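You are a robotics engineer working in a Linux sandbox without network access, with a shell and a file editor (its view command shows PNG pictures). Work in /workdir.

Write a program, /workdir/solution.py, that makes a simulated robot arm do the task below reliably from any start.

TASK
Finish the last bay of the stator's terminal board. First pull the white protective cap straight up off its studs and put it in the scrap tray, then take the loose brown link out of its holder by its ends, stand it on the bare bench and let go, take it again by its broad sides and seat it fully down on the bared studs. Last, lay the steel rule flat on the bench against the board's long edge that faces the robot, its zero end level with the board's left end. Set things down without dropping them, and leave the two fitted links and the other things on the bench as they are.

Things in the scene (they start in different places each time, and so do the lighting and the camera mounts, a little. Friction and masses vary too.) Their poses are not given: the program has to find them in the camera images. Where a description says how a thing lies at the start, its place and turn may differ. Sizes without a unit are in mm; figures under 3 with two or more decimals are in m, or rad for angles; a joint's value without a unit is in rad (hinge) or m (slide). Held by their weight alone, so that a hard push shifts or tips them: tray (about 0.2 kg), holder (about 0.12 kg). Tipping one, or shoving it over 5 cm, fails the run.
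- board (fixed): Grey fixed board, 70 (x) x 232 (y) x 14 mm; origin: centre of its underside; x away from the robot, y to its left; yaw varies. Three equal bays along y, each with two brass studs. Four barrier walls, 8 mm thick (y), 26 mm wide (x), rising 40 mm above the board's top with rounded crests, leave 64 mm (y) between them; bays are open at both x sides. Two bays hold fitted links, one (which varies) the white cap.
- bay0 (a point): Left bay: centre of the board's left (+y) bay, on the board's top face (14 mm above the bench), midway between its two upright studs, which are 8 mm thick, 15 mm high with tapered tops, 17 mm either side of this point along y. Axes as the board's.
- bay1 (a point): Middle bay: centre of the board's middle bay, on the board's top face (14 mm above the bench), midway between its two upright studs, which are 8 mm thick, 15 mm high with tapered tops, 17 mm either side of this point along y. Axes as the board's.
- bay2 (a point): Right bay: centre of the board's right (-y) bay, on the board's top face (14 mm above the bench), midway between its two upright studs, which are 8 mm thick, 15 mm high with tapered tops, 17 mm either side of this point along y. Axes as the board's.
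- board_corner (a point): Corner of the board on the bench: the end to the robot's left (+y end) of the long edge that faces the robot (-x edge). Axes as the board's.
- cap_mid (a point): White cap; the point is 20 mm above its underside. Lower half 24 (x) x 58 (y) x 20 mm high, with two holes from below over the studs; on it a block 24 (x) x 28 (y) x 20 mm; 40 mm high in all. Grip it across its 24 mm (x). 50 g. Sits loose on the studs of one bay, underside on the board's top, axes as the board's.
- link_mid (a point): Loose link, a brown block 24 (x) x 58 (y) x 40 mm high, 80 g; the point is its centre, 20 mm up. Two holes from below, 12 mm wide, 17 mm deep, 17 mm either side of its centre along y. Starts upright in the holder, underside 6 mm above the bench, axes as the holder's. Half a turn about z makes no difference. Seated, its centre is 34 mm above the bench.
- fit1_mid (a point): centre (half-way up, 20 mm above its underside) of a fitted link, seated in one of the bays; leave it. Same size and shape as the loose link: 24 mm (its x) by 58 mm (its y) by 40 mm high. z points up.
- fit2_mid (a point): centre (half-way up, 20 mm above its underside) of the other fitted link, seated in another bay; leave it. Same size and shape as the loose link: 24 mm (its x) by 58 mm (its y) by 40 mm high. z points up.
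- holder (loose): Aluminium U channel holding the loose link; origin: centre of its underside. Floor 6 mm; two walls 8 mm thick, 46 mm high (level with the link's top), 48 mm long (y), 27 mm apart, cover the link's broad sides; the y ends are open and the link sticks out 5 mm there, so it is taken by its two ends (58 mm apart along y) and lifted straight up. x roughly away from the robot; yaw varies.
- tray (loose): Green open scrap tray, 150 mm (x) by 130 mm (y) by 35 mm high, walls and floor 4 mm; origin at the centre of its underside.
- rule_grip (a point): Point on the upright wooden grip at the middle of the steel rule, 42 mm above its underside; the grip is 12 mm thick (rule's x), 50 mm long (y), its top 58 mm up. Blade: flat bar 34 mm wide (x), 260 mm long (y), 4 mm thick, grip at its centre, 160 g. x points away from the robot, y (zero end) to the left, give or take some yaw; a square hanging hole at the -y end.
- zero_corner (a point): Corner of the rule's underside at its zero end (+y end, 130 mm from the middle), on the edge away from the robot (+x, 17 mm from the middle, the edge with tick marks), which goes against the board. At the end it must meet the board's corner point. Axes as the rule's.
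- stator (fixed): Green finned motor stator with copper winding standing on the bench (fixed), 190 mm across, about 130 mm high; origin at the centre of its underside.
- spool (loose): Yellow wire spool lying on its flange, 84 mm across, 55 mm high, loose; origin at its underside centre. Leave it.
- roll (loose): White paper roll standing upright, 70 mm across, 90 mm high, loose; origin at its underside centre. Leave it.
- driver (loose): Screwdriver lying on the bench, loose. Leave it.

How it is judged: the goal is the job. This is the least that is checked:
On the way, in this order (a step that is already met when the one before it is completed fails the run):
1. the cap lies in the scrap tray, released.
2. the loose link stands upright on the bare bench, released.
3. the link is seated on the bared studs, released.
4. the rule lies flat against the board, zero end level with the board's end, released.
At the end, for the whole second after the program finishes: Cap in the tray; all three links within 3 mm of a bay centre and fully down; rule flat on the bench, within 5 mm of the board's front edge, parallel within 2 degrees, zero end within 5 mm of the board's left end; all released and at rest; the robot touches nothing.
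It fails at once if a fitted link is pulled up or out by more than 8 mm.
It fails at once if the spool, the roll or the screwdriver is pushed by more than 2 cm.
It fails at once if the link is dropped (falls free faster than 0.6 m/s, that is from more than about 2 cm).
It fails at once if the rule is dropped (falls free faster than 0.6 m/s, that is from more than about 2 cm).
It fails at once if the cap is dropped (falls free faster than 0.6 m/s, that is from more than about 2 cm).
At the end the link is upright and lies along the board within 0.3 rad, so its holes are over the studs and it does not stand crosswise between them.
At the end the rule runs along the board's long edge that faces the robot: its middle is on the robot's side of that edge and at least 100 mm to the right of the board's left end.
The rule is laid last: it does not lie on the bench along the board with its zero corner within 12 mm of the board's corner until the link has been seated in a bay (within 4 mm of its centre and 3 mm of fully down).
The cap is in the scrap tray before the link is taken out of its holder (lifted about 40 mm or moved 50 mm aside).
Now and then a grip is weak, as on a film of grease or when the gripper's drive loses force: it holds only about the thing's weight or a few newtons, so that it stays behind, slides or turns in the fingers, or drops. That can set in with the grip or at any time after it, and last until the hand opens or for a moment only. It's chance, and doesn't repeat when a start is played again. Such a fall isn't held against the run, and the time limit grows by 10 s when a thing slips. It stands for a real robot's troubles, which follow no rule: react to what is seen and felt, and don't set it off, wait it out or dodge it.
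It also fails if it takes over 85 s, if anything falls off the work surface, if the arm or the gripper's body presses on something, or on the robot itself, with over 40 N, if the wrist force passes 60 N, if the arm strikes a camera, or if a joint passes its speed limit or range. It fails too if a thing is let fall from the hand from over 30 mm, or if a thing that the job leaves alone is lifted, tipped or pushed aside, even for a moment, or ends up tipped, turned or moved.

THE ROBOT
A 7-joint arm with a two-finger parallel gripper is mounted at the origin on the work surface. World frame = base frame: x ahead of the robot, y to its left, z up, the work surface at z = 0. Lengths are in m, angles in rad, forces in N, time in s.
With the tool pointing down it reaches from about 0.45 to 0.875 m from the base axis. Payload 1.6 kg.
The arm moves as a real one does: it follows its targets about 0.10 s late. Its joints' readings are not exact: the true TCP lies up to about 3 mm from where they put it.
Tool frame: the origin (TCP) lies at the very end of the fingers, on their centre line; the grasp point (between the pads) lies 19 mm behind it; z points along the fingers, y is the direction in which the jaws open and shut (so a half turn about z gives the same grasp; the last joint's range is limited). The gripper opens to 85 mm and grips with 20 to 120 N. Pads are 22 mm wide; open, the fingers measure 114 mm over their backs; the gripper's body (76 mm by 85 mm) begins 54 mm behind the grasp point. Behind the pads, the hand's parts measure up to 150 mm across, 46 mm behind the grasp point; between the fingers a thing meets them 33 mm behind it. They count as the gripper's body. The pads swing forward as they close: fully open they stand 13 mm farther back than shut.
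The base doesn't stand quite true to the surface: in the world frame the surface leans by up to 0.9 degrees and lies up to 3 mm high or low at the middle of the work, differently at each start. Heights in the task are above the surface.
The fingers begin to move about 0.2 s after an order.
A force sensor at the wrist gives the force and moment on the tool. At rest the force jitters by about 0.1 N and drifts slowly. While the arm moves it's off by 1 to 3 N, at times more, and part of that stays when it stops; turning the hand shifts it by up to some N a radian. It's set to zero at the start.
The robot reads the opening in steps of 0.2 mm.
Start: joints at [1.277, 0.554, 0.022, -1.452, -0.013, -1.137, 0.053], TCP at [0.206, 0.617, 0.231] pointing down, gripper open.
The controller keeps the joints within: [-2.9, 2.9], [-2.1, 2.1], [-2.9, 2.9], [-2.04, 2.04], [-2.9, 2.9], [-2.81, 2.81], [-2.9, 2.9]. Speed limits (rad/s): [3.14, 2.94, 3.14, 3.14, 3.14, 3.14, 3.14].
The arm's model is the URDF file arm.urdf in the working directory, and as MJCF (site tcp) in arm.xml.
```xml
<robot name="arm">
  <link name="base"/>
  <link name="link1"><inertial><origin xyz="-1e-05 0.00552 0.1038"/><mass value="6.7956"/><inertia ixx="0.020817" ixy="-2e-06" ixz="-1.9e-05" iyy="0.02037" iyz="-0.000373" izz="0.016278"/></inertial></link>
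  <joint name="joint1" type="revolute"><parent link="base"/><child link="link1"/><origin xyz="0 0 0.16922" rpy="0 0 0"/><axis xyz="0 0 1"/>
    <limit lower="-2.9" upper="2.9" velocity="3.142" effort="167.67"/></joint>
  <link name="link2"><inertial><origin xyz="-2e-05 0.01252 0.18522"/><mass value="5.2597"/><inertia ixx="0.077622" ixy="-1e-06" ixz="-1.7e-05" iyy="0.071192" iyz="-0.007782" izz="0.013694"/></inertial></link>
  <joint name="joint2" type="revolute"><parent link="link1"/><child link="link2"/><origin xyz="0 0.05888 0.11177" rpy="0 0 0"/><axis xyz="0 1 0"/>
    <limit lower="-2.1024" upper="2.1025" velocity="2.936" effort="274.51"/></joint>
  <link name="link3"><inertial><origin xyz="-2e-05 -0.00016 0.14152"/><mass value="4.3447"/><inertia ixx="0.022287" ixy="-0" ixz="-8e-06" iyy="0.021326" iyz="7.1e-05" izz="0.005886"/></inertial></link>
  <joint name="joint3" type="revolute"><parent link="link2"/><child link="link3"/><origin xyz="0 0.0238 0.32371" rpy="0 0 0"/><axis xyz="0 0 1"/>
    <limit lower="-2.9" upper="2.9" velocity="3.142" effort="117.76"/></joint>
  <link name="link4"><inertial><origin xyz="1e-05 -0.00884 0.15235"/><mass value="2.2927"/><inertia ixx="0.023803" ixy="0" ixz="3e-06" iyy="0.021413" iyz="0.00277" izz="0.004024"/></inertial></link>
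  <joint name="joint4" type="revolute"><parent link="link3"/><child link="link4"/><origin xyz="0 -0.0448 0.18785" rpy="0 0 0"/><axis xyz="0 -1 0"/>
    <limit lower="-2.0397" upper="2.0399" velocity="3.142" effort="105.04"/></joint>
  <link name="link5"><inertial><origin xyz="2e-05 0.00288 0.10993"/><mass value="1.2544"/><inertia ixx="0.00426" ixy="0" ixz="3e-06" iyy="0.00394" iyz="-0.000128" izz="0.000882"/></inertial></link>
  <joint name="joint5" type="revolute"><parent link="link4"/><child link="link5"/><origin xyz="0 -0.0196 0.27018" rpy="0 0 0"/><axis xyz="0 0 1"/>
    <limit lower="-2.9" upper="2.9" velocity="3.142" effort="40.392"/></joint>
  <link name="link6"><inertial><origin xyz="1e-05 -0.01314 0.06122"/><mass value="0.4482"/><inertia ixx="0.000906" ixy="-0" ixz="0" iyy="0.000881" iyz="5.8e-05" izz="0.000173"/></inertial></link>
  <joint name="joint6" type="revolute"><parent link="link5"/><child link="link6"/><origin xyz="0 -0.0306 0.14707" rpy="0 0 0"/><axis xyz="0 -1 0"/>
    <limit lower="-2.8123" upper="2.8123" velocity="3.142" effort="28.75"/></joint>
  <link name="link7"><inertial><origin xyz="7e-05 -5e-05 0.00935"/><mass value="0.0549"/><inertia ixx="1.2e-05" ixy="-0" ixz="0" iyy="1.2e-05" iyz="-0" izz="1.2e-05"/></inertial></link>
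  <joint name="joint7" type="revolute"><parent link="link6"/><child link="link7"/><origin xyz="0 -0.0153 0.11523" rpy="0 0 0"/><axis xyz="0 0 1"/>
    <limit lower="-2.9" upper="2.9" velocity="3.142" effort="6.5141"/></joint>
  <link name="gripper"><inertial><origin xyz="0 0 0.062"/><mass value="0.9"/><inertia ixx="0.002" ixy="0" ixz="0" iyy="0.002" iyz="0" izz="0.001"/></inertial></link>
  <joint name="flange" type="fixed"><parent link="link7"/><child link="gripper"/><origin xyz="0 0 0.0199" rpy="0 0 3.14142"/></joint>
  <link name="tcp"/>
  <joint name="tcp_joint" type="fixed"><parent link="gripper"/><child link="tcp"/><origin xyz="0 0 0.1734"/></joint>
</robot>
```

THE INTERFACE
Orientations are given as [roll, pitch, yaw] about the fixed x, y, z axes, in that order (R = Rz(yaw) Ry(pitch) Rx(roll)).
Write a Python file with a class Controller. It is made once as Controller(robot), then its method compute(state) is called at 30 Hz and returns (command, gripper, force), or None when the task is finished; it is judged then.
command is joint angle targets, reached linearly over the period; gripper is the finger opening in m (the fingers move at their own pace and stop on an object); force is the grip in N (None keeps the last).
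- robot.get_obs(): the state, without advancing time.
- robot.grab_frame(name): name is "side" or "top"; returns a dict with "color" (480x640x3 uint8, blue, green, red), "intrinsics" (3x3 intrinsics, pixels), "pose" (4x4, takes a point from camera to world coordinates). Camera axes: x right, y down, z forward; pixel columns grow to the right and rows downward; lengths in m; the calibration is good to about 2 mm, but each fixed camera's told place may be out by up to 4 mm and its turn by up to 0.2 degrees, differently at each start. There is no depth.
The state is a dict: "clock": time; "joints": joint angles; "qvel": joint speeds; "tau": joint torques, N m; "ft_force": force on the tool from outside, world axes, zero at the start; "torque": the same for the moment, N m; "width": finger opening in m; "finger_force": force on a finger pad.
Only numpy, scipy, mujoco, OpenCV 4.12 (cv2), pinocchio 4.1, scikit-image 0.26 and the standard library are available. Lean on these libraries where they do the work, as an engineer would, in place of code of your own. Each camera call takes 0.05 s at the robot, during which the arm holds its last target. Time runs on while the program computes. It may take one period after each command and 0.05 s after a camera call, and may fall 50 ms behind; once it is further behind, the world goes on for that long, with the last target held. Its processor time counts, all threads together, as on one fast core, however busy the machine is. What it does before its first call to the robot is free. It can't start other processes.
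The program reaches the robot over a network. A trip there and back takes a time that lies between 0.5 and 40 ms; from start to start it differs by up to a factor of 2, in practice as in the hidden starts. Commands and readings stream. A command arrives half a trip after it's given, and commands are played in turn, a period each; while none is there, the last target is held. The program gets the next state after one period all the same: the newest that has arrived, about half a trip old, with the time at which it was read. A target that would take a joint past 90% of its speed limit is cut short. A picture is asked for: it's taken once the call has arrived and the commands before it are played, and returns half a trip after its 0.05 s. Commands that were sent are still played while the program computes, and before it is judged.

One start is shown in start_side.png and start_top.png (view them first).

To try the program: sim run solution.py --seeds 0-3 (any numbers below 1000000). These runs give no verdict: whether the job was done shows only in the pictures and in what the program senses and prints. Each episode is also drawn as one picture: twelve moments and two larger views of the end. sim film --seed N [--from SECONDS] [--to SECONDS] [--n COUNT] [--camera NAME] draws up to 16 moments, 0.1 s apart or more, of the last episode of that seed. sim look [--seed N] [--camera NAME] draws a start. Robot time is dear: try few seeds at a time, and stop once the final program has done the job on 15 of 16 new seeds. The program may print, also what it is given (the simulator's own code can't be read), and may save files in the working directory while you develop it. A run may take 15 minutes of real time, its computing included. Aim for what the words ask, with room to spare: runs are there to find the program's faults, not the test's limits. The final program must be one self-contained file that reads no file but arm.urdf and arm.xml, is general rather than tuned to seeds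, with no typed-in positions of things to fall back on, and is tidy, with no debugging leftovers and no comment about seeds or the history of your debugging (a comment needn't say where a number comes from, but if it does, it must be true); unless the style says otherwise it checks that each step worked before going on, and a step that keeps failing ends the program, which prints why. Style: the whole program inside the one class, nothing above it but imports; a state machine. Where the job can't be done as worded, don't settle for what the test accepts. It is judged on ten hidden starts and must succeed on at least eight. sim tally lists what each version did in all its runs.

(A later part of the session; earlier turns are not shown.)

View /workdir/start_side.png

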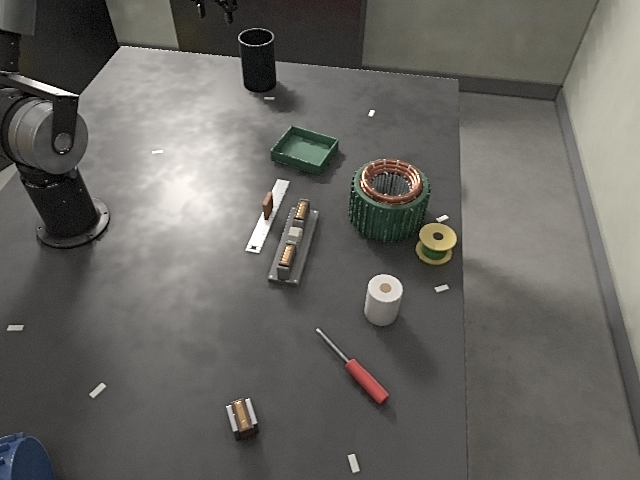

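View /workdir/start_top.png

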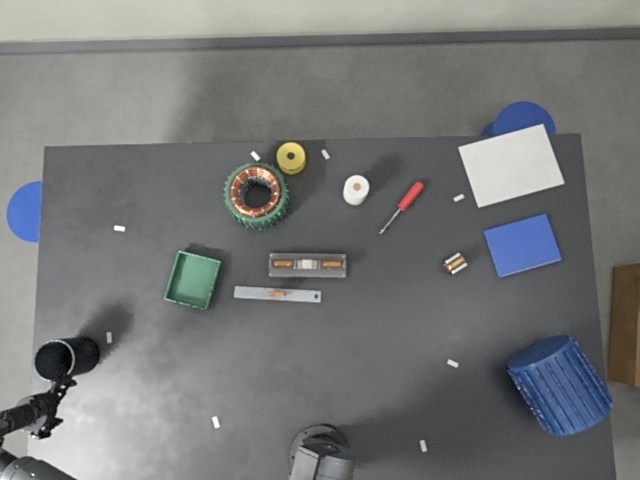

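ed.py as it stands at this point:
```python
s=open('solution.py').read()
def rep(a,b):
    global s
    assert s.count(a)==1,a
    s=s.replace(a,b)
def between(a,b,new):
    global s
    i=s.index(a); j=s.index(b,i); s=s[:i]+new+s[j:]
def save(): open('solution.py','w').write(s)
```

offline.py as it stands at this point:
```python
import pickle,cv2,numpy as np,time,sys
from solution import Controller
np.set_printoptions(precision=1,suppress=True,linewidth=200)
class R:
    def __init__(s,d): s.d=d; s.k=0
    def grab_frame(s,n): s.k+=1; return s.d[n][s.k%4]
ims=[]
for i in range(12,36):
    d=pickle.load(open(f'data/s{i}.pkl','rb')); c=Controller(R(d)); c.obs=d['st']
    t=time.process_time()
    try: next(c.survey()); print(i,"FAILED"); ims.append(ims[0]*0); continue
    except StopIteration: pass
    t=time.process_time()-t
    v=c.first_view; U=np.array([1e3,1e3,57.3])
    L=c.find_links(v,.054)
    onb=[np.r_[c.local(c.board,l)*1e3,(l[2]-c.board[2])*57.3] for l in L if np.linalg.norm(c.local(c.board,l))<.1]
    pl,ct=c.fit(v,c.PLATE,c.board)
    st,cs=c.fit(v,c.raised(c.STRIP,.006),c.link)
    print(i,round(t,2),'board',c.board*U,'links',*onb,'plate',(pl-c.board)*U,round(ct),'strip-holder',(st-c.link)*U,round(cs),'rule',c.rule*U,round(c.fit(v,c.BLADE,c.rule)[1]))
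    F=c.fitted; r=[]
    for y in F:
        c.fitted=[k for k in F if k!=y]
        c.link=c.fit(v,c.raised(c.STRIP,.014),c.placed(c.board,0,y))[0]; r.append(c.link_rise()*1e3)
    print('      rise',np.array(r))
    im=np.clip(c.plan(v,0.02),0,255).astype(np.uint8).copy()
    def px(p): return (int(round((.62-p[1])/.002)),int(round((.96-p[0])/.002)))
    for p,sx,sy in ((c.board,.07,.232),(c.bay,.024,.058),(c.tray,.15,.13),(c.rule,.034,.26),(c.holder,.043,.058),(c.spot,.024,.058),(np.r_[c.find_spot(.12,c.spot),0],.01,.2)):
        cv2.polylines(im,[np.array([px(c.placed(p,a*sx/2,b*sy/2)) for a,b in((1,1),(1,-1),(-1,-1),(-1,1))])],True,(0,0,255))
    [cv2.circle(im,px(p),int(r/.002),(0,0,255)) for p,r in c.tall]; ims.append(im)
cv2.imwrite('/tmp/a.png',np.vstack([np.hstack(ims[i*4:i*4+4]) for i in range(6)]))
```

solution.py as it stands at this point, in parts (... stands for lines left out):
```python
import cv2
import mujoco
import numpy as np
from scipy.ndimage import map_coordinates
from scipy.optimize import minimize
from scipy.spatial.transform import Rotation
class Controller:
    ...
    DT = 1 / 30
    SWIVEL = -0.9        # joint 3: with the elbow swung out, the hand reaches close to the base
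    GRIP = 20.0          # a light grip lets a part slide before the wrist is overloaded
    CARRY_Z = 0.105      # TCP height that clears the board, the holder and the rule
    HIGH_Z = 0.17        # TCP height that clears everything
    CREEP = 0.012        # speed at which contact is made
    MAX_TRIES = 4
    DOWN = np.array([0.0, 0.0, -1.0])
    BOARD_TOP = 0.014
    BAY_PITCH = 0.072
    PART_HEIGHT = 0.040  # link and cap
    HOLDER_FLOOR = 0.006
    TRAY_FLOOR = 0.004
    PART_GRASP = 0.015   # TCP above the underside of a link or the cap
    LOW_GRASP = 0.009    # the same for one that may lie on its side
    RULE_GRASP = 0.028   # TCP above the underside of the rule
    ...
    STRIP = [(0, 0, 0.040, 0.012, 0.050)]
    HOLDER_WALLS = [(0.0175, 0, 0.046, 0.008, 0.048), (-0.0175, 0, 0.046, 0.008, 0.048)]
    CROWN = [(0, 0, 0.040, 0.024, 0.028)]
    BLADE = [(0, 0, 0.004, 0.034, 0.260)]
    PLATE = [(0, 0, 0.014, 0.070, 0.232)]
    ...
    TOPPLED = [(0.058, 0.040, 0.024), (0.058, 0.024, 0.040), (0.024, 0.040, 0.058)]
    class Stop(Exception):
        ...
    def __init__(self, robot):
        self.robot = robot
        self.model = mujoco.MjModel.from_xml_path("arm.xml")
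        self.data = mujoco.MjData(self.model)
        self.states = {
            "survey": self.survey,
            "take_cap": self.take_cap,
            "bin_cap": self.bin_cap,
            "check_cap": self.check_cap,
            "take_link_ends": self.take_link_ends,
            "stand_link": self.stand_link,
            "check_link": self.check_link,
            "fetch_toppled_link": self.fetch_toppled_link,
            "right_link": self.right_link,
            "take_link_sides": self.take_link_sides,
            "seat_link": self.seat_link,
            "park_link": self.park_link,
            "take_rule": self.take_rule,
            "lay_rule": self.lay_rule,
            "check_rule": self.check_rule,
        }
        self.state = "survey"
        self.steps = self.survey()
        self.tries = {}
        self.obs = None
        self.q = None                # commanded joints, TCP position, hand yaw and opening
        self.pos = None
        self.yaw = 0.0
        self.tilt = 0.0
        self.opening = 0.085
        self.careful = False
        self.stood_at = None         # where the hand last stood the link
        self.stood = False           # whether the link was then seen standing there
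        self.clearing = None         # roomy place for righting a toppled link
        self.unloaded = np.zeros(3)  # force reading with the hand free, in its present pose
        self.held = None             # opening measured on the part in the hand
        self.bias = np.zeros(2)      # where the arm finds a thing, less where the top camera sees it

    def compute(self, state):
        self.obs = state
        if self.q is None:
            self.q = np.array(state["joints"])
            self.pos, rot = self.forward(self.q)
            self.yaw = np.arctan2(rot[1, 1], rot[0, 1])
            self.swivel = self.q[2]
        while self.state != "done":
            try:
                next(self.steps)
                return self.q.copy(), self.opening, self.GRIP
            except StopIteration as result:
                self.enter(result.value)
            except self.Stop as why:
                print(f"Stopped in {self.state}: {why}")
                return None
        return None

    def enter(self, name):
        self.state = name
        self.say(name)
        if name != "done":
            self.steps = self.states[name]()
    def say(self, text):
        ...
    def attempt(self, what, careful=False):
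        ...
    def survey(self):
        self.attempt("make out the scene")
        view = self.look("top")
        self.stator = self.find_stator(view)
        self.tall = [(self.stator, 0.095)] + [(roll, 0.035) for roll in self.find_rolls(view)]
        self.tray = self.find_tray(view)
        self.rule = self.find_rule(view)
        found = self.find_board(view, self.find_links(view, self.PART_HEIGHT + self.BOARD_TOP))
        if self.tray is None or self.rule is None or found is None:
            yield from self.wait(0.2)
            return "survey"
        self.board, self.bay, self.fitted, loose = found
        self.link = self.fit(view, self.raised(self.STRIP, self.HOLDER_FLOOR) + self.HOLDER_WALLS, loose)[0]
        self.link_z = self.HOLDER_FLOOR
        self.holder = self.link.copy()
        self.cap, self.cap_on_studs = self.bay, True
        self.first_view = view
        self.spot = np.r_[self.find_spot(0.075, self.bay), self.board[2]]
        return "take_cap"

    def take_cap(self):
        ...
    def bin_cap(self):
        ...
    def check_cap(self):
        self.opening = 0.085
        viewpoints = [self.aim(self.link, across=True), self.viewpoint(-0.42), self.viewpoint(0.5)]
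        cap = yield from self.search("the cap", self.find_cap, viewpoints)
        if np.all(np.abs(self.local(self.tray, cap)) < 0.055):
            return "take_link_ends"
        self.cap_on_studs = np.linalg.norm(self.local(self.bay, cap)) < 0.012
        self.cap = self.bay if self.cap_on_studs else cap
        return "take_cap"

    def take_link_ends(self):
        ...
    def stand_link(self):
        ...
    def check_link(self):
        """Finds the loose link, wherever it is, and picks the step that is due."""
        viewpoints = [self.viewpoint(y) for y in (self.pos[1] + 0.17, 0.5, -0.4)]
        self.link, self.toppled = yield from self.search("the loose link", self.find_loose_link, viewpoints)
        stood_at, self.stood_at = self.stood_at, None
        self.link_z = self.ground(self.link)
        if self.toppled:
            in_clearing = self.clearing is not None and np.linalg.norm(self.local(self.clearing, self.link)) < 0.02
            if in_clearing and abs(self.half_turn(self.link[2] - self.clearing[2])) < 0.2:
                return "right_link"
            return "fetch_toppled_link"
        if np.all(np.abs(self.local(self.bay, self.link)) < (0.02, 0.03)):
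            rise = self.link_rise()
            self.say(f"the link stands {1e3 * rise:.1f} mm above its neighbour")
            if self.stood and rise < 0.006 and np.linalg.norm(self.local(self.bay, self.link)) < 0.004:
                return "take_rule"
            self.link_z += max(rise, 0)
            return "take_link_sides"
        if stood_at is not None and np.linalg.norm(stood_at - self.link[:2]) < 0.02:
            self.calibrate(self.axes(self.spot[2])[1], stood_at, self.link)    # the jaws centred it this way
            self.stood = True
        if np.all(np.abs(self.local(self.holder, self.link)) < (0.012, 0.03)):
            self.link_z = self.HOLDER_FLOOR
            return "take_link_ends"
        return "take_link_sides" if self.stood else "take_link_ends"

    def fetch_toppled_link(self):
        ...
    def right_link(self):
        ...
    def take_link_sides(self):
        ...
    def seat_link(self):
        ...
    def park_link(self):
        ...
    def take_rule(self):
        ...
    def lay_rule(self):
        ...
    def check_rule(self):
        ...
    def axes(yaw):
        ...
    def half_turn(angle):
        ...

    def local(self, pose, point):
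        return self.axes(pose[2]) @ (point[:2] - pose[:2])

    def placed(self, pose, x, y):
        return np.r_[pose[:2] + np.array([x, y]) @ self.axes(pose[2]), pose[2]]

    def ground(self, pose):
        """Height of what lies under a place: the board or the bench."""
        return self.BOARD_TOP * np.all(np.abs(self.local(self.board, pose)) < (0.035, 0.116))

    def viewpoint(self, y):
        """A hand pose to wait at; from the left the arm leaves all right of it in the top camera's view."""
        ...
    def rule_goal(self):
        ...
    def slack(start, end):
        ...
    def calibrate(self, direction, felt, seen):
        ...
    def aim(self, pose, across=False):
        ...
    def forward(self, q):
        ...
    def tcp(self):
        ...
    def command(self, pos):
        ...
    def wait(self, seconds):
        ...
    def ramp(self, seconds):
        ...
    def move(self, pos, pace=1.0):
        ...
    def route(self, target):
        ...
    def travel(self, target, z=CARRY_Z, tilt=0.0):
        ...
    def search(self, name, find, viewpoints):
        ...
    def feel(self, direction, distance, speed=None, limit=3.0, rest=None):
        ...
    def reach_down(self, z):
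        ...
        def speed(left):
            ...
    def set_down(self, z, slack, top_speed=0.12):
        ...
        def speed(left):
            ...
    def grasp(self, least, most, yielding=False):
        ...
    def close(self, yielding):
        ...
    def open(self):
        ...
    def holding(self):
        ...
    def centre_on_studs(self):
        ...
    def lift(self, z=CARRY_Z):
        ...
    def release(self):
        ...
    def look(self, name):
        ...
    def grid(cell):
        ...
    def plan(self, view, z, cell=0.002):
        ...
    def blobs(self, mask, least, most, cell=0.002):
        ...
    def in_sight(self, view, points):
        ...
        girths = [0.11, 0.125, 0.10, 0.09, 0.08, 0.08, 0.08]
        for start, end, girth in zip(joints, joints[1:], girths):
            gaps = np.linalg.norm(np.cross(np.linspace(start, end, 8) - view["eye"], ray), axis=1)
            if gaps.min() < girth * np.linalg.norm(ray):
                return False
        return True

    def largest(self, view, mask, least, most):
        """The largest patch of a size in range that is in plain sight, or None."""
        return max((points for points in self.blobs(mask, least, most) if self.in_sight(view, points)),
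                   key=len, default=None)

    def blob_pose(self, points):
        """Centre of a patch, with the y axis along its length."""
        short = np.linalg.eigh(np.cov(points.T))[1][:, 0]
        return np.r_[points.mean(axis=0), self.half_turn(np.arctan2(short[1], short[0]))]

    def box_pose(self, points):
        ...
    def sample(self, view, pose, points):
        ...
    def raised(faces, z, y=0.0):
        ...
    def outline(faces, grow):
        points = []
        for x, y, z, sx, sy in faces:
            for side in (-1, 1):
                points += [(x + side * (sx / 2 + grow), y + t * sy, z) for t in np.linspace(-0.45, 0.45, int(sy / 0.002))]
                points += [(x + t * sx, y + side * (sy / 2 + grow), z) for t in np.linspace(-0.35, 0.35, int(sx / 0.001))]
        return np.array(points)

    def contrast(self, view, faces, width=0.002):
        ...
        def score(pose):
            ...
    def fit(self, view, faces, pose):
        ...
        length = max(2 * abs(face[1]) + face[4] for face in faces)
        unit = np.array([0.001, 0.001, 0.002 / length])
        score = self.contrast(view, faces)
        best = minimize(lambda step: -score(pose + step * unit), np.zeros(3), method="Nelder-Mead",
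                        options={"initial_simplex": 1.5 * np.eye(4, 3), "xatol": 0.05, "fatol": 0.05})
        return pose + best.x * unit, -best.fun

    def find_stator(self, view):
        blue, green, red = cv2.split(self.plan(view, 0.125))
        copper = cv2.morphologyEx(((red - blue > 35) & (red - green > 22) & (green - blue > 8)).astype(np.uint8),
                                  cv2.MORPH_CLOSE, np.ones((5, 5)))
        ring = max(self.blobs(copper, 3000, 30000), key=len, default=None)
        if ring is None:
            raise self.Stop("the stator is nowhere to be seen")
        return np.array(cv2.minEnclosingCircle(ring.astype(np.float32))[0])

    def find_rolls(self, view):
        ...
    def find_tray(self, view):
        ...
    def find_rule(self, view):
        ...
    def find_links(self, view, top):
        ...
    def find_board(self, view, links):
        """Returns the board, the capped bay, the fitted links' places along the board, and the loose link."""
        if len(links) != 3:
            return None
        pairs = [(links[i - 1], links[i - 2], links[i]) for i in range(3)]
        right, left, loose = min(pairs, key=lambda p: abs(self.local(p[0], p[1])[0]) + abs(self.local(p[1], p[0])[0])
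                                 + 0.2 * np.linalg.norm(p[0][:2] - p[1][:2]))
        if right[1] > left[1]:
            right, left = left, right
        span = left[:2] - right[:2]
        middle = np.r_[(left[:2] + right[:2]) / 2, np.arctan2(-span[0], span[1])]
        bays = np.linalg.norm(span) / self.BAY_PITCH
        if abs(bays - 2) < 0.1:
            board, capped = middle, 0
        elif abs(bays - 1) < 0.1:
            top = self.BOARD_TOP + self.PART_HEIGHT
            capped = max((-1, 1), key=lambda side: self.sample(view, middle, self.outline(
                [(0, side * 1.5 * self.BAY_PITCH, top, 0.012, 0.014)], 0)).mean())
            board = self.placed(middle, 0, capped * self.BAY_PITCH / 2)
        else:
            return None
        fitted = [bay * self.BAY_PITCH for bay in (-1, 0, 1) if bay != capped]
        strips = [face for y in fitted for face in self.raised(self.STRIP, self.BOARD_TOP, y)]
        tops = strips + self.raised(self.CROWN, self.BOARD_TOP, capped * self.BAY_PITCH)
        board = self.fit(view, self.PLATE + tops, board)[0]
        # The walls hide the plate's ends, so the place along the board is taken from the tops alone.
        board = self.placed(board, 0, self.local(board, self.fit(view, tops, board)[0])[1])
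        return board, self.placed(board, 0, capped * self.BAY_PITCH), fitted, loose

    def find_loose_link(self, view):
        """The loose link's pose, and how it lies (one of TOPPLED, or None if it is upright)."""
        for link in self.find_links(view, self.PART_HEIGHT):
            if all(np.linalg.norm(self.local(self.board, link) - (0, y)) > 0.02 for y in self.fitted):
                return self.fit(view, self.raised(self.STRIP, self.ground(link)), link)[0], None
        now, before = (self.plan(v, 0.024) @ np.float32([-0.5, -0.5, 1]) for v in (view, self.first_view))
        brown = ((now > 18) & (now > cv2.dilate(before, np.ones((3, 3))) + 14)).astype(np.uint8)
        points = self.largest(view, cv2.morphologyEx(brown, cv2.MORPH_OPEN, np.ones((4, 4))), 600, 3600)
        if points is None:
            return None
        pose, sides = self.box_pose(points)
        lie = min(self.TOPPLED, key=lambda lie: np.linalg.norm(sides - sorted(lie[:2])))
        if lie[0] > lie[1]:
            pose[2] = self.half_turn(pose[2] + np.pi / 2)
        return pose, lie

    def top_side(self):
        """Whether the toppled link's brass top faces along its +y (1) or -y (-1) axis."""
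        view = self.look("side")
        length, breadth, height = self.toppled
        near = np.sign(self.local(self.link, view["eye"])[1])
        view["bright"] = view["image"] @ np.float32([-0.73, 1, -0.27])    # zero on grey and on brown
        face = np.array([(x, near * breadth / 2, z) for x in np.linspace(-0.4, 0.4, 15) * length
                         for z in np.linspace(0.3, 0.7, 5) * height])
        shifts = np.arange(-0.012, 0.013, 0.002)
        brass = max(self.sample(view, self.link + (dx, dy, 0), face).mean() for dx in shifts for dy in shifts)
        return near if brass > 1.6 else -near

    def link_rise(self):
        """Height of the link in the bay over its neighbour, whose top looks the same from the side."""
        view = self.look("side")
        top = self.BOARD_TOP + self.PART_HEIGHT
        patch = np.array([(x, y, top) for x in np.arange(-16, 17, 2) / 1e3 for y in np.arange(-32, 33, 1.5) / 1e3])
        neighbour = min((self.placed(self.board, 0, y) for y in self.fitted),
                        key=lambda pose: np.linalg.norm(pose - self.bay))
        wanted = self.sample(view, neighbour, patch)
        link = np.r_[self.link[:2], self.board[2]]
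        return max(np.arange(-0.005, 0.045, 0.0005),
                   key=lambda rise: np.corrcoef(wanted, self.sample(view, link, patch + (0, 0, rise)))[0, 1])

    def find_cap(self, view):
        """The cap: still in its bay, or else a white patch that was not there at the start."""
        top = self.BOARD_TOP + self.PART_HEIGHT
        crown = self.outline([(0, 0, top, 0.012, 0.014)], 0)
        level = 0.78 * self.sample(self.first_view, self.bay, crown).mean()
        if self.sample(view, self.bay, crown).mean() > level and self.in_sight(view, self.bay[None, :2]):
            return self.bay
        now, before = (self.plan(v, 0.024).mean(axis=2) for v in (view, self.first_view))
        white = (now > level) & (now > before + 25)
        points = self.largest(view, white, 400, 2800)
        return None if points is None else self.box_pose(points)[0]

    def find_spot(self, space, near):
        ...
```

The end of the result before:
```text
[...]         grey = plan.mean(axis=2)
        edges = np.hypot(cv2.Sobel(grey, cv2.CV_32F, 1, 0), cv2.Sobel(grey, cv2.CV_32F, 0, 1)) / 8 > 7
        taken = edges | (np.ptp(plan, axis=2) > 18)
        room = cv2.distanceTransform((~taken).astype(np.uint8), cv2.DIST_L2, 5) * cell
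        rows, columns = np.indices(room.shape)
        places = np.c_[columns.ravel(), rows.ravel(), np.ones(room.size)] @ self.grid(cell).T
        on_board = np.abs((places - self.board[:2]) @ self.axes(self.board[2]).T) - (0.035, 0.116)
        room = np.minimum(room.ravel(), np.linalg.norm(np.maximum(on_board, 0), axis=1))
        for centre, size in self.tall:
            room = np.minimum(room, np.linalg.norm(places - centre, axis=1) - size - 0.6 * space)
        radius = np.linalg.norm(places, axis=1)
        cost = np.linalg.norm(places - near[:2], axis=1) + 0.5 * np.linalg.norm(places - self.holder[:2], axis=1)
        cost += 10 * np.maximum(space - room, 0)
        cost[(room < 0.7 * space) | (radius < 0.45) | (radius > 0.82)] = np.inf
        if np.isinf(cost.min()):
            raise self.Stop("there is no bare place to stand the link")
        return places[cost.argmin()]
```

```bash
cd /workdir; python - <<'E'
from ed import *
between("    def largest(","    def blob_pose",'''    def patches(self, view, mask, least, most):
        """The blobs that are in plain sight, largest first."""
        return sorted((points for points in self.blobs(mask, least, most) if self.in_sight(view, points)),
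                      key=len, reverse=True)

''')
rep('''        points = self.largest(view, cv2.morphologyEx(brown, cv2.MORPH_OPEN, np.ones((4, 4))), 600, 3600)
        if points is None:
            return None
        pose, sides = self.box_pose(points)
''','''        patches = self.patches(view, cv2.morphologyEx(brown, cv2.MORPH_OPEN, np.ones((4, 4))), 600, 3600)
        if not patches:
            return None
        pose, sides = self.box_pose(patches[0])
''')
rep('''        points = self.largest(view, white, 400, 2800)
        return None if points is None else self.box_pose(points)[0]
''','''        poses = [self.box_pose(points)[0] for points in self.patches(view, white, 400, 2800)]
        return max(poses, key=self.in_tray, default=None)
''')
rep("        if np.all(np.abs(self.local(self.tray, cap)) < 0.055):\n","        if self.in_tray(cap):\n")
rep('''    def ground(''','''    def in_tray(self, pose):
        return np.all(np.abs(self.local(self.tray, pose)) < 0.055)

    def ground(''')
between("        self.obs = None\n","    def compute(",'''        self.careful = False
        self.obs = None

        # What is commanded. The jaws open along the direction yaw; tilt is a roll about that axis.
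        self.q = self.pos = None
        self.yaw = self.tilt = self.swivel = 0.0
        self.opening = 0.085

        # What is felt.
        self.held = None             # opening measured on the thing in the hand
        self.unloaded = np.zeros(3)  # force reading with the hand free, in its present pose
        self.bias = np.zeros(2)      # where the arm finds a thing, less where the top camera sees it

        # What is seen, in the top camera's coordinates.
        self.first_view = None
        self.board = self.bay = self.tray = self.holder = self.stator = None
        self.cap = self.link = self.rule = None
        self.fitted = []             # the fitted links' places along the board
        self.tall = []               # (centre, radius) of the things that the hand goes round
        self.spot = None             # where the link is to stand
        self.clearing = None         # where a toppled link is righted

        # How far the job has come.
        self.cap_on_studs = True
        self.cap_grasp = self.PART_GRASP
        self.link_z = self.HOLDER_FLOOR
        self.toppled = None
        self.stood_at = None         # where the hand has just stood the link
        self.stood = False

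''')
rep("""        self.link_z = self.HOLDER_FLOOR
        self.holder = self.link.copy()
        self.cap, self.cap_on_studs = self.bay, True
""","""        self.holder, self.cap = self.link, self.bay
""")
between("        pairs = [(links","        if right[1] >",'''
        def misfit(first, second, _):
            """Small for two links that stand close together and in line."""
            return sum(np.abs(self.local(a, b)) @ (1, 0.1) for a, b in ((first, second), (second, first)))

        right, left, loose = min((links[i:] + links[:i] for i in range(3)), key=lambda order: misfit(*order))
''')
rep('''            top = self.BOARD_TOP + self.PART_HEIGHT
            capped = max((-1, 1), key=lambda side: self.sample(view, middle, self.outline(
                [(0, side * 1.5 * self.BAY_PITCH, top, 0.012, 0.014)], 0)).mean())
''','''            capped = max((-1, 1), key=lambda side: self.crown_light(
                view, self.placed(middle, 0, side * 1.5 * self.BAY_PITCH)))
''')
rep('''        top = self.BOARD_TOP + self.PART_HEIGHT
        crown = self.outline([(0, 0, top, 0.012, 0.014)], 0)
        level = 0.78 * self.sample(self.first_view, self.bay, crown).mean()
        if self.sample(view, self.bay, crown).mean() > level and''','''        level = 0.78 * self.crown_light(self.first_view, self.bay)
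        if self.crown_light(view, self.bay) > level and''')
rep('''    def find_stator(''','''    def crown_light(self, view, bay):
        """Brightness where the cap's top would be, were it in this bay."""
        return self.sample(view, bay, self.outline(self.raised(self.CROWN, self.BOARD_TOP), -0.006)).mean()

    def find_stator(''')
rep('''        points = []
        for x, y, z, sx, sy in faces:
            for side in (-1, 1):
                points += [(x + side * (sx / 2 + grow), y + t * sy, z) for t in np.linspace(-0.45, 0.45, int(sy / 0.002))]
                points += [(x + t * sx, y + side * (sy / 2 + grow), z) for t in np.linspace(-0.35, 0.35, int(sx / 0.001))]
''','''        """Points along the faces' edges, moved outwards by grow."""
        points = []
        for x, y, z, sx, sy in faces:
            along_y = y + sy * np.linspace(-0.45, 0.45, int(sy / 0.002))
            along_x = x + sx * np.linspace(-0.35, 0.35, int(sx / 0.001))
            for side in (-1, 1):
                points += [(x + side * (sx / 2 + grow), t, z) for t in along_y]
                points += [(t, y + side * (sy / 2 + grow), z) for t in along_x]
''')
rep('''        view["bright"] = view["image"] @ np.float32([-0.73, 1, -0.27])    # zero on grey and on brown
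''','''        view["bright"] = view["image"] @ np.float32([-0.73, 1, -0.27])    # yellowness: nil on grey and brown
''')
save()
E
sed -i 's/range(12,36)/range(0,36)/' offline.py; OMP_NUM_THREADS=1 python offline.py > /tmp/o.txt; grep -c board /tmp/o.txt; grep FAIL /tmp/o.txt; grep board /tmp/o.txt | cut -d'l' -f1 | head -36 | paste - - - -; sed -n '/def take_link_sides/,/- vision/p' solution.py; awk 'length>120' solution.py
```

```text
36
0 0.12 board [527.1 -22.5  -8.5] 	1 0.11 board [518.9 139.    7.9] 	2 0.11 board [706.4  11.6  -7.3] 	3 0.11 board [610.4  40.2   1.3] 
4 0.1 board [665.1 -65.9  -7.4] 	5 0.1 board [627.3 -20.9  -3.8] 	6 0.1 board [541.9  76.3  -2.2] 	7 0.11 board [524.2 125.1  -4.8] 
8 0.11 board [533.4  90.3   4.9] 	9 0.11 board [557.   44.4   4.7] 	10 0.11 board [613.5  40.9  -6.2] 	11 0.11 board [532.7 -87.2  -8. ] 
12 0.11 board [669.6 -52.1  -5.8] 	13 0.11 board [641.1  35.4  -4.2] 	14 0.12 board [684.7 -67.7   6.3] 	15 0.12 board [662.3 119.7  -7.8] 
16 0.11 board [663.7 -89.1  -2.7] 	17 0.11 board [677.6 -43.7  -2.4] 	18 0.11 board [533.  141.4  -7.2] 	19 0.11 board [521.3 -48.9  -7.5] 
20 0.12 board [606.9 -99.    0.2] 	21 0.11 board [575.2 128.3  -7.2] 	22 0.11 board [702.4 -41.3   2.5] 	23 0.11 board [530.4  47.4  -6.9] 
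24 0.11 board [527.6  90.8   0.1] 	25 0.11 board [ 673.7 -137.    -1.9] 	26 0.1 board [622.6 -11.    3.5] 	27 0.11 board [596.6  85.8  -3. ] 
28 0.1 board [542.3  59.2  -7.8] 	29 0.1 board [527.6  90.5  -3.9] 	30 0.1 board [568.7 -87.6   1.7] 	31 0.11 board [657.1 -47.2  -0.6] 
32 0.11 board [554.4 100.3  -2.9] 	33 0.11 board [572.3 -54.5  -4.3] 	34 0.11 board [505.    0.6   2.8] 	35 0.11 board [512.7 117.4   7.7] 
    def take_link_sides(self):
        self.attempt("take the link by its sides")
        self.opening = 0.050
        yield from self.travel(self.aim(self.link))
        yield from self.reach_down(self.link_z + self.PART_GRASP)
        if (yield from self.grasp(0.020, 0.028, yielding=self.link_z > 0)) and (yield from self.lift()):
            return "seat_link" if self.stood else "park_link"
        yield from self.release()
        return "check_link"

    def seat_link(self):
        seat_z = self.BOARD_TOP + self.PART_GRASP
        slack = self.slack(self.link, self.bay)
        target = self.aim(self.bay)
        if (yield from self.travel(target)):
            self.unloaded = self.obs["ft_force"].copy()
            for offset in [(0, 0.003), (0, -0.003), (0.003, 0), (-0.003, 0), (0, 0.006), (0, -0.006)]:
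                push = yield from self.set_down(seat_z, slack, top_speed=0.03)
                if push is None or self.tcp()[2] < seat_z + 0.007:
                    break
                self.say(f"the link stops {1e3 * (self.tcp()[2] - seat_z):.0f} mm early")
                sideways = np.linalg.norm(push[:2])
                if sideways > push[2]:    # a crest or a taper shows the way
                    xy = self.pos[:2] + 0.002 * push[:2] / sideways
                    yield from self.move(self.pos + (0, 0, 0.004))
                elif (yield from self.centre_on_studs()) is not None:    # it is on, but hangs low in the fingers
                    yield from self.set_down(seat_z, slack, top_speed=self.CREEP)
                    break
                else:
                    xy = self.placed(target, *offset)[:2]
                yield from self.move([*xy, self.pos[2]])
            else:
                yield from self.lift()
                return "park_link"
        yield from self.release()
        return "check_link"

    def park_link(self):
        """Stands the link, held by its sides, on the bench, to be taken afresh."""
        if (yield from self.travel(self.aim(self.spot))):
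            yield from self.set_down(self.PART_GRASP, self.slack(self.link, self.spot))
        yield from self.release()
        return "check_link"

    def take_rule(self):
        self.attempt("take the rule")
        self.opening = 0.038
        yield from self.travel(self.aim(self.rule))
        yield from self.reach_down(self.RULE_GRASP)
        if (yield from self.grasp(0.009, 0.016)) and (yield from self.lift()):
            return "lay_rule"
        yield from self.release()
        return "check_rule"

    def lay_rule(self):
        gap = 0.006
        goal = self.rule_goal()
        target = self.aim(self.placed(goal, -gap, 0))
        target[2] = self.yaw + goal[2] - self.rule[2]    # no half turn: the zero end stays on the left
        if (yield from self.travel(target)):
            yield from self.set_down(self.RULE_GRASP, self.slack(self.rule, goal))
        if self.holding():
            toward = np.r_[self.axes(goal[2])[0], 0]
            yield from self.move(self.tcp() + (0, 0, 0.002))
            yield from self.feel(toward, gap + 0.005)
            yield from self.move(self.pos - 0.0005 * toward)
            yield from self.feel(self.DOWN, 0.005)
        yield from self.release()
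        return "check_rule"

    def check_rule(self):
        viewpoints = [self.viewpoint(y) for y in (max(self.pos[1], self.board[1]) + 0.29, 0.5, -0.4)]
        self.rule = yield from self.search("the rule", self.find_rule, viewpoints)
        off = self.local(self.rule_goal(), self.rule)
        turn = self.half_turn(self.rule[2] - self.board[2])
        self.say(f"rule off by {1e3 * off[0]:.1f} mm across, {1e3 * off[1]:.1f} mm along, {np.degrees(turn):.1f} deg")
        if np.all(np.abs(off) < 0.003) and abs(turn) < np.radians(1.2):
            return "done"
        return "take_rule"

    # ---------------------------------------------------------------- geometry

    @staticmethod
    def axes(yaw):
        """Rows: the x and the y axis of a thing."""
        return np.array([[np.cos(yaw), np.sin(yaw)], [-np.sin(yaw), np.cos(yaw)]])

    @staticmethod
    def half_turn(angle):
        return (angle + np.pi / 2) % np.pi - np.pi / 2

    def local(self, pose, point):
        return self.axes(pose[2]) @ (point[:2] - pose[:2])

    def placed(self, pose, x, y):
        return np.r_[pose[:2] + np.array([x, y]) @ self.axes(pose[2]), pose[2]]

    def in_tray(self, pose):
        return np.all(np.abs(self.local(self.tray, pose)) < 0.055)

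    def ground(self, pose):
        """Height of what lies under a place: the board or the bench."""
        return self.BOARD_TOP * np.all(np.abs(self.local(self.board, pose)) < (0.035, 0.116))

    def viewpoint(self, y):
        """A hand pose to wait at; from the left the arm leaves all right of it in the top camera's view."""
        y = min(y, 0.5)
        x = np.sqrt(max(0.52 ** 2 - y ** 2, 0.36 ** 2))
        easy = np.arctan2(y, x) - np.pi / 2 + self.SWIVEL
        return np.array([x, y, np.clip(self.yaw, easy - 1.5, easy + 1.5)])

    def rule_goal(self):
        return self.placed(self.board, -0.035 - 0.017, 0.116 - 0.130)

    @staticmethod
    def slack(start, end):
        """How far the leaning bench may differ in height between two places."""
        return 0.003 + 0.016 * np.linalg.norm(start[:2] - end[:2])

    def calibrate(self, direction, felt, seen):
        """Ties the top camera to the arm along one direction, from a place known to both."""
        self.bias += direction * (direction @ (felt - seen[:2] - self.bias))

    def aim(self, pose, across=False):
        """Hand pose with the jaws along a seen thing's x axis, or along its y axis if across."""
        xy = pose[:2] + self.bias
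        easy = np.arctan2(xy[1], xy[0]) - np.pi / 2 + self.SWIVEL    # last joint near mid-range
        return np.r_[xy, easy + self.half_turn(pose[2] + across * np.pi / 2 - easy)]

    # ------------------------------------------------------------------ motion

    def forward(self, q):
        self.data.qpos[:] = q
        mujoco.mj_kinematics(self.model, self.data)
        return self.data.site_xpos[0].copy(), self.data.site_xmat[0].reshape(3, 3).copy()

    def tcp(self):
        return self.forward(self.obs["joints"])[0]

    def command(self, pos):
        """Sets the joint targets for a TCP position, the hand pointing down at its current yaw."""
        goal = Rotation.from_euler("yxz", [self.tilt, np.pi, self.yaw + np.pi / 2])
        q, jac, free = self.q.copy(), np.zeros((6, 7)), [0, 1, 3, 4, 5, 6]
        q[2] = self.swivel
        for _ in range(4):
            at, rot = self.forward(q)
            mujoco.mj_comPos(self.model, self.data)
            mujoco.mj_jacSite(self.model, self.data, jac[:3], jac[3:], 0)
            error = np.r_[pos - at, (goal * Rotation.from_matrix(rot).inv()).as_rotvec()]
            q[free] += np.linalg.solve(jac[:, free], error)
        if np.linalg.norm(error) > 1e-3 or np.any(np.abs(q) > self.model.jnt_range[:, 1] - 0.005):
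            raise self.Stop(f"{np.round(pos, 3)} is out of reach")
        self.q, self.pos = q, np.array(pos, float)

    def wait(self, seconds):
        for _ in range(round(seconds / self.DT)):
            yield

    def ramp(self, seconds):
        """Minimum-jerk progress from 0 to 1, one value a period."""
        t = np.linspace(0, 1, int(np.ceil(seconds / self.DT)) + 1)[1:]
        return t ** 3 * (10 - 15 * t + 6 * t ** 2)

    def move(self, pos, pace=1.0):
        start, way = self.pos, np.asarray(pos) - self.pos
        for u in self.ramp(max(0.15, pace * 1.9 * np.sqrt(np.linalg.norm(way)))):
            self.command(start + u * way)
            yield

    def route(self, target):
        """An arc from the hand to a place, bent round the tall things. Also tells if it clears them."""
        u = np.linspace(0, 1, 101)
        radius = np.linspace(np.linalg.norm(self.pos[:2]), np.linalg.norm(target[:2]), len(u))
        bearing = np.linspace(np.arctan2(self.pos[1], self.pos[0]), np.arctan2(target[1], target[0]), len(u))
        rays = np.c_[np.cos(bearing), np.sin(bearing)]
        for bend in np.arange(0, 0.17, 0.02):
            line = rays * np.maximum(radius - bend * np.sin(np.pi * u), min(radius.min(), 0.44))[:, None]
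            gaps = [np.linalg.norm(line - centre, axis=1) - size for centre, size in self.tall]
            if all(gap.min() > min(0.072, gap[0] - 0.003, gap[-1] - 0.003) for gap in gaps):
                return line, True
        return rays * radius[:, None], False

    def travel(self, target, z=CARRY_Z, tilt=0.0):
        """Takes the hand over to a pose at height z. False if there is no load on arrival."""
        line, clear = self.route(target)
        if not clear and self.pos[2] < self.HIGH_Z:
            yield from self.move([*self.pos[:2], self.HIGH_Z])
        start = np.array([self.pos[2], self.yaw, self.tilt, self.swivel])
        change = np.array([z if clear else self.HIGH_Z, target[2], tilt, self.SWIVEL]) - start
        length = np.linalg.norm(np.diff(line, axis=0), axis=1).sum() + abs(change[0])
        swing = np.arctan2(line[-1, 1], line[-1, 0]) - np.arctan2(line[0, 1], line[0, 0])
        seconds = max((2.4 if self.held else 1.9) * np.sqrt(length), 0.25 + 0.85 * abs(swing + change[3] - change[1]),
                      1.6 * abs(change[2]), 2.5 * abs(change[3]))
        knots = np.linspace(0, 1, len(line))
        for u in self.ramp(seconds):
            self.yaw, self.tilt, self.swivel = start[1:] + u * change[1:]
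            self.command([*(np.interp(u, knots, axis) for axis in line.T), start[0] + u ** 3 * change[0]])
            yield
        if not clear:
            yield from self.move([*self.pos[:2], z])
        yield from self.wait(0.2)
        return self.holding()

    def search(self, name, find, viewpoints):
        """Looks for a thing with the arm at one viewpoint after another."""
        for viewpoint in viewpoints:
            yield from self.travel(viewpoint)
            found = find(self.look("top"))
            if found is not None:
                return found
        raise self.Stop(f"{name} is nowhere to be seen")

    def feel(self, direction, distance, speed=None, limit=3.0, rest=None):
        """Moves until it meets resistance, and returns that force.

        Returns None after the whole distance, or once the load is lost. speed, if given,
        is a function of the distance still to go; rest is the force reading without contact.
        """
        yield from self.wait(0.1)
        start = self.pos
        rest = self.obs["ft_force"].copy() if rest is None else rest
        gone, overrun, touches = 0.0, 0.0, 0
        while overrun < 0.2 and (self.held is None or self.holding()):
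            rate = speed(distance - gone) if speed and not touches else self.CREEP
            if -(self.obs["ft_force"] - rest) @ direction > limit + 30 * (rate - self.CREEP):
                # The arm lags its target, so the target is pulled back to just past the contact.
                touches += 1
                gone = (self.tcp() - start) @ direction + 0.0004 * touches
                self.command(start + gone * direction)
                yield from self.wait(0.27)
                push = self.obs["ft_force"] - rest
                if -push @ direction > 0.6 * limit or touches > 4:
                    return push
                continue
            if gone >= distance:
                overrun += self.DT
            gone = min(distance, gone + rate * self.DT)
            self.command(start + gone * direction)
            yield
        return None

    def reach_down(self, z):
        """Lowers the open hand around a thing, and backs off a little if the fingers land on something."""
        total = self.pos[2] - z

        def speed(left):
            slow_zone = 0.035 if self.careful else 0.0
            return min(0.13, 0.03 + 5 * (total - left), 0.022 + 3.5 * max(0, left - slow_zone))

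        if (yield from self.feel(self.DOWN, total, speed, limit=4.0)) is not None:
            yield from self.move(self.pos + (0, 0, 0.005))
            yield from self.wait(0.2)

    def set_down(self, z, slack, top_speed=0.12):
        """Lowers the held thing until it bears on what is below, which is expected at TCP height z."""
        depth = slack + 0.002
        total = self.pos[2] - z + depth

        def speed(left):
            above = left - depth
            if above < slack + 0.003:
                return self.CREEP
            # The thing may have slid down in the fingers and arrive early.
            return min(top_speed, 0.03 + 5 * (total - left), 0.022 + 4 * max(0, above - 0.026))

        return (yield from self.feel(self.DOWN, total, speed, limit=4.0))

    def grasp(self, least, most, yielding=False):
        """Grips a thing; True if its width is between least and most. A weak grip is taken anew."""
        self.unloaded = self.obs["ft_force"].copy()
        yield from self.close(yielding or self.careful)
        if least < self.obs["width"] < most and self.obs["finger_force"] < self.GRIP / 2:
            self.say("the grip is weak")
            yield from self.open()
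            yield from self.close(yielding or self.careful)
        if not least < self.obs["width"] < most:
            self.say(f"the fingers closed to {1e3 * self.obs['width']:.1f} mm, which does not fit")
            return False
        self.held = self.obs["width"]
        return True

    def close(self, yielding):
        """Closes the fingers. If yielding, slowly, and the hand gives way sideways and upwards."""
        ways = np.array([[*self.axes(self.yaw)[0], 0], [0, 0, 1]])
        widths = []
        for _ in range(150):
            self.opening = max(0.0, self.opening - (0.03 if yielding else 0.08) * self.DT)
            if yielding:
                push = ways @ (self.obs["ft_force"] - self.unloaded)
                give = np.clip(0.001 * push * (np.abs(push) > (2, 6)), (-0.015, 0), 0.015)
                self.command(self.pos + give @ ways * self.DT)
            widths.append(self.obs["width"])
            yield
            squeezing = self.opening == 0 or widths[-1] - self.opening > 0.01
            if len(widths) > 13 and squeezing and np.ptp(widths[-5:]) < 0.0003:
                break
        self.opening = 0.0
        yield from self.wait(0.1)

    def open(self):
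        self.opening = min(0.085, max(self.obs["width"], self.held or 0) + 0.018)
        self.held = None
        for _ in range(30):
            if self.obs["width"] > self.opening - 0.003:
                break
            yield

    def holding(self):
        if self.held is None or self.obs["width"] < 0.004:
            return False
        return self.obs["width"] > self.held - 0.003 or self.obs["finger_force"] > 3

    def centre_on_studs(self):
        """Eases the held thing up and feels its play on the studs, across the board.

        Goes to the middle of the play and returns it, or None if no studs are felt.
        """
        across = np.r_[self.axes(self.board[2])[0], 0]
        yield from self.move(self.pos + (0, 0, 0.003))
        yield from self.wait(0.2)
        start, stops = self.pos, []
        for way, distance in ((across, 0.006), (-across, 0.009)):
            if (yield from self.feel(way, distance, rest=self.unloaded)) is None:
                yield from self.move(start)
                return None
            stops.append(self.tcp())
            yield from self.move(self.pos - 0.002 * way)
            yield from self.wait(0.1)
        middle = np.mean(stops, axis=0)
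        yield from self.move(self.pos + across * (across @ (middle - self.pos)))
        return middle[:2]

    def lift(self, z=CARRY_Z):
        """Lifts straight up. False if the thing stays behind."""
        yield from self.move([*self.pos[:2], z], pace=1.6)
        yield from self.wait(0.1)
        return self.holding()

    def release(self):
        """Opens the fingers clear of the thing and lifts the hand off it."""
        if self.held is not None and not self.holding():
            self.say("the thing has slipped out of the fingers")
        yield from self.open()
        yield from self.move([*self.pos[:2], max(self.pos[2], self.CARRY_Z)])

    # ------------------------------------------------------------------ vision
```

```bash
cd /workdir; python - <<'E'
from ed import *
rep("max(0.52 ** 2 - y ** 2","max(0.49 ** 2 - y ** 2")
rep("for a TCP position, the hand pointing down at its current yaw.","for a TCP position, with the hand at its commanded yaw and tilt.")
rep("        self.stood = False\n","        self.stood = False           # whether it has stood on the bench\n")
save()
E
sim run solution.py --seeds 100-103 | tee /tmp/r1.txt | grep -v -E "s  (take_cap|bin_cap|check_cap|stand_link|seat_link|lay_rule|check_rule)$"
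```

```text
seed 100: ran (54.94 s, 0.07 s of it while the program computed)
  peaks (forces smoothed over 0.04 s; joint_speed as a share of its limit): {'wrist_N': 23.61, 'joint_speed': 0.59}
  printed:
     18.5 s  take_link_ends
     28.5 s  check_link
     29.5 s  take_link_sides
     40.4 s  check_link
     41.4 s  the link stands -0.5 mm above its neighbour
     41.4 s  take_rule
     53.5 s  rule off by -0.6 mm across, -0.2 mm along, 0.2 deg
     53.5 s  done
seed 101: ran (55.43 s, 0.07 s of it while the program computed)
  peaks (forces smoothed over 0.04 s; joint_speed as a share of its limit): {'wrist_N': 26.18, 'joint_speed': 0.61}
  printed:
      5.6 s  the grip is weak
     18.1 s  take_link_ends
     28.4 s  check_link
     29.4 s  take_link_sides
     40.3 s  check_link
     41.3 s  the link stands 1.0 mm above its neighbour
     41.3 s  take_rule
     54.0 s  rule off by -0.3 mm across, -0.8 mm along, 0.1 deg
     54.0 s  done
seed 102: ran (51.78 s, 0.07 s of it while the program computed)
  peaks (forces smoothed over 0.04 s; joint_speed as a share of its limit): {'wrist_N': 21.17, 'joint_speed': 0.56}
  printed:
     16.2 s  take_link_ends
     25.2 s  check_link
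     26.2 s  take_link_sides
     37.0 s  check_link
     38.1 s  the link stands -0.0 mm above its neighbour
     38.1 s  take_rule
     50.3 s  rule off by -0.9 mm across, 0.1 mm along, 0.2 deg
     50.3 s  done
seed 103: ran (54.78 s, 0.07 s of it while the program computed)
  peaks (forces smoothed over 0.04 s; joint_speed as a share of its limit): {'wrist_N': 26.28, 'joint_speed': 0.59}
  printed:
      5.6 s  the grip is weak
     18.3 s  take_link_ends
     27.6 s  check_link
     28.8 s  take_link_sides
     39.5 s  check_link
     40.6 s  the link stands -0.5 mm above its neighbour
     40.6 s  take_rule
     53.3 s  rule off by -0.8 mm across, 0.4 mm along, 0.4 deg
     53.3 s  done
seed 100 drawn, picture: /workdir/pics/film_61_100.png
seed 101 drawn, picture: /workdir/pics/film_61_101.png
seed 102 drawn, picture: /workdir/pics/film_61_102.png
seed 103 drawn, picture: /workdir/pics/film_61_103.png
4 run
```

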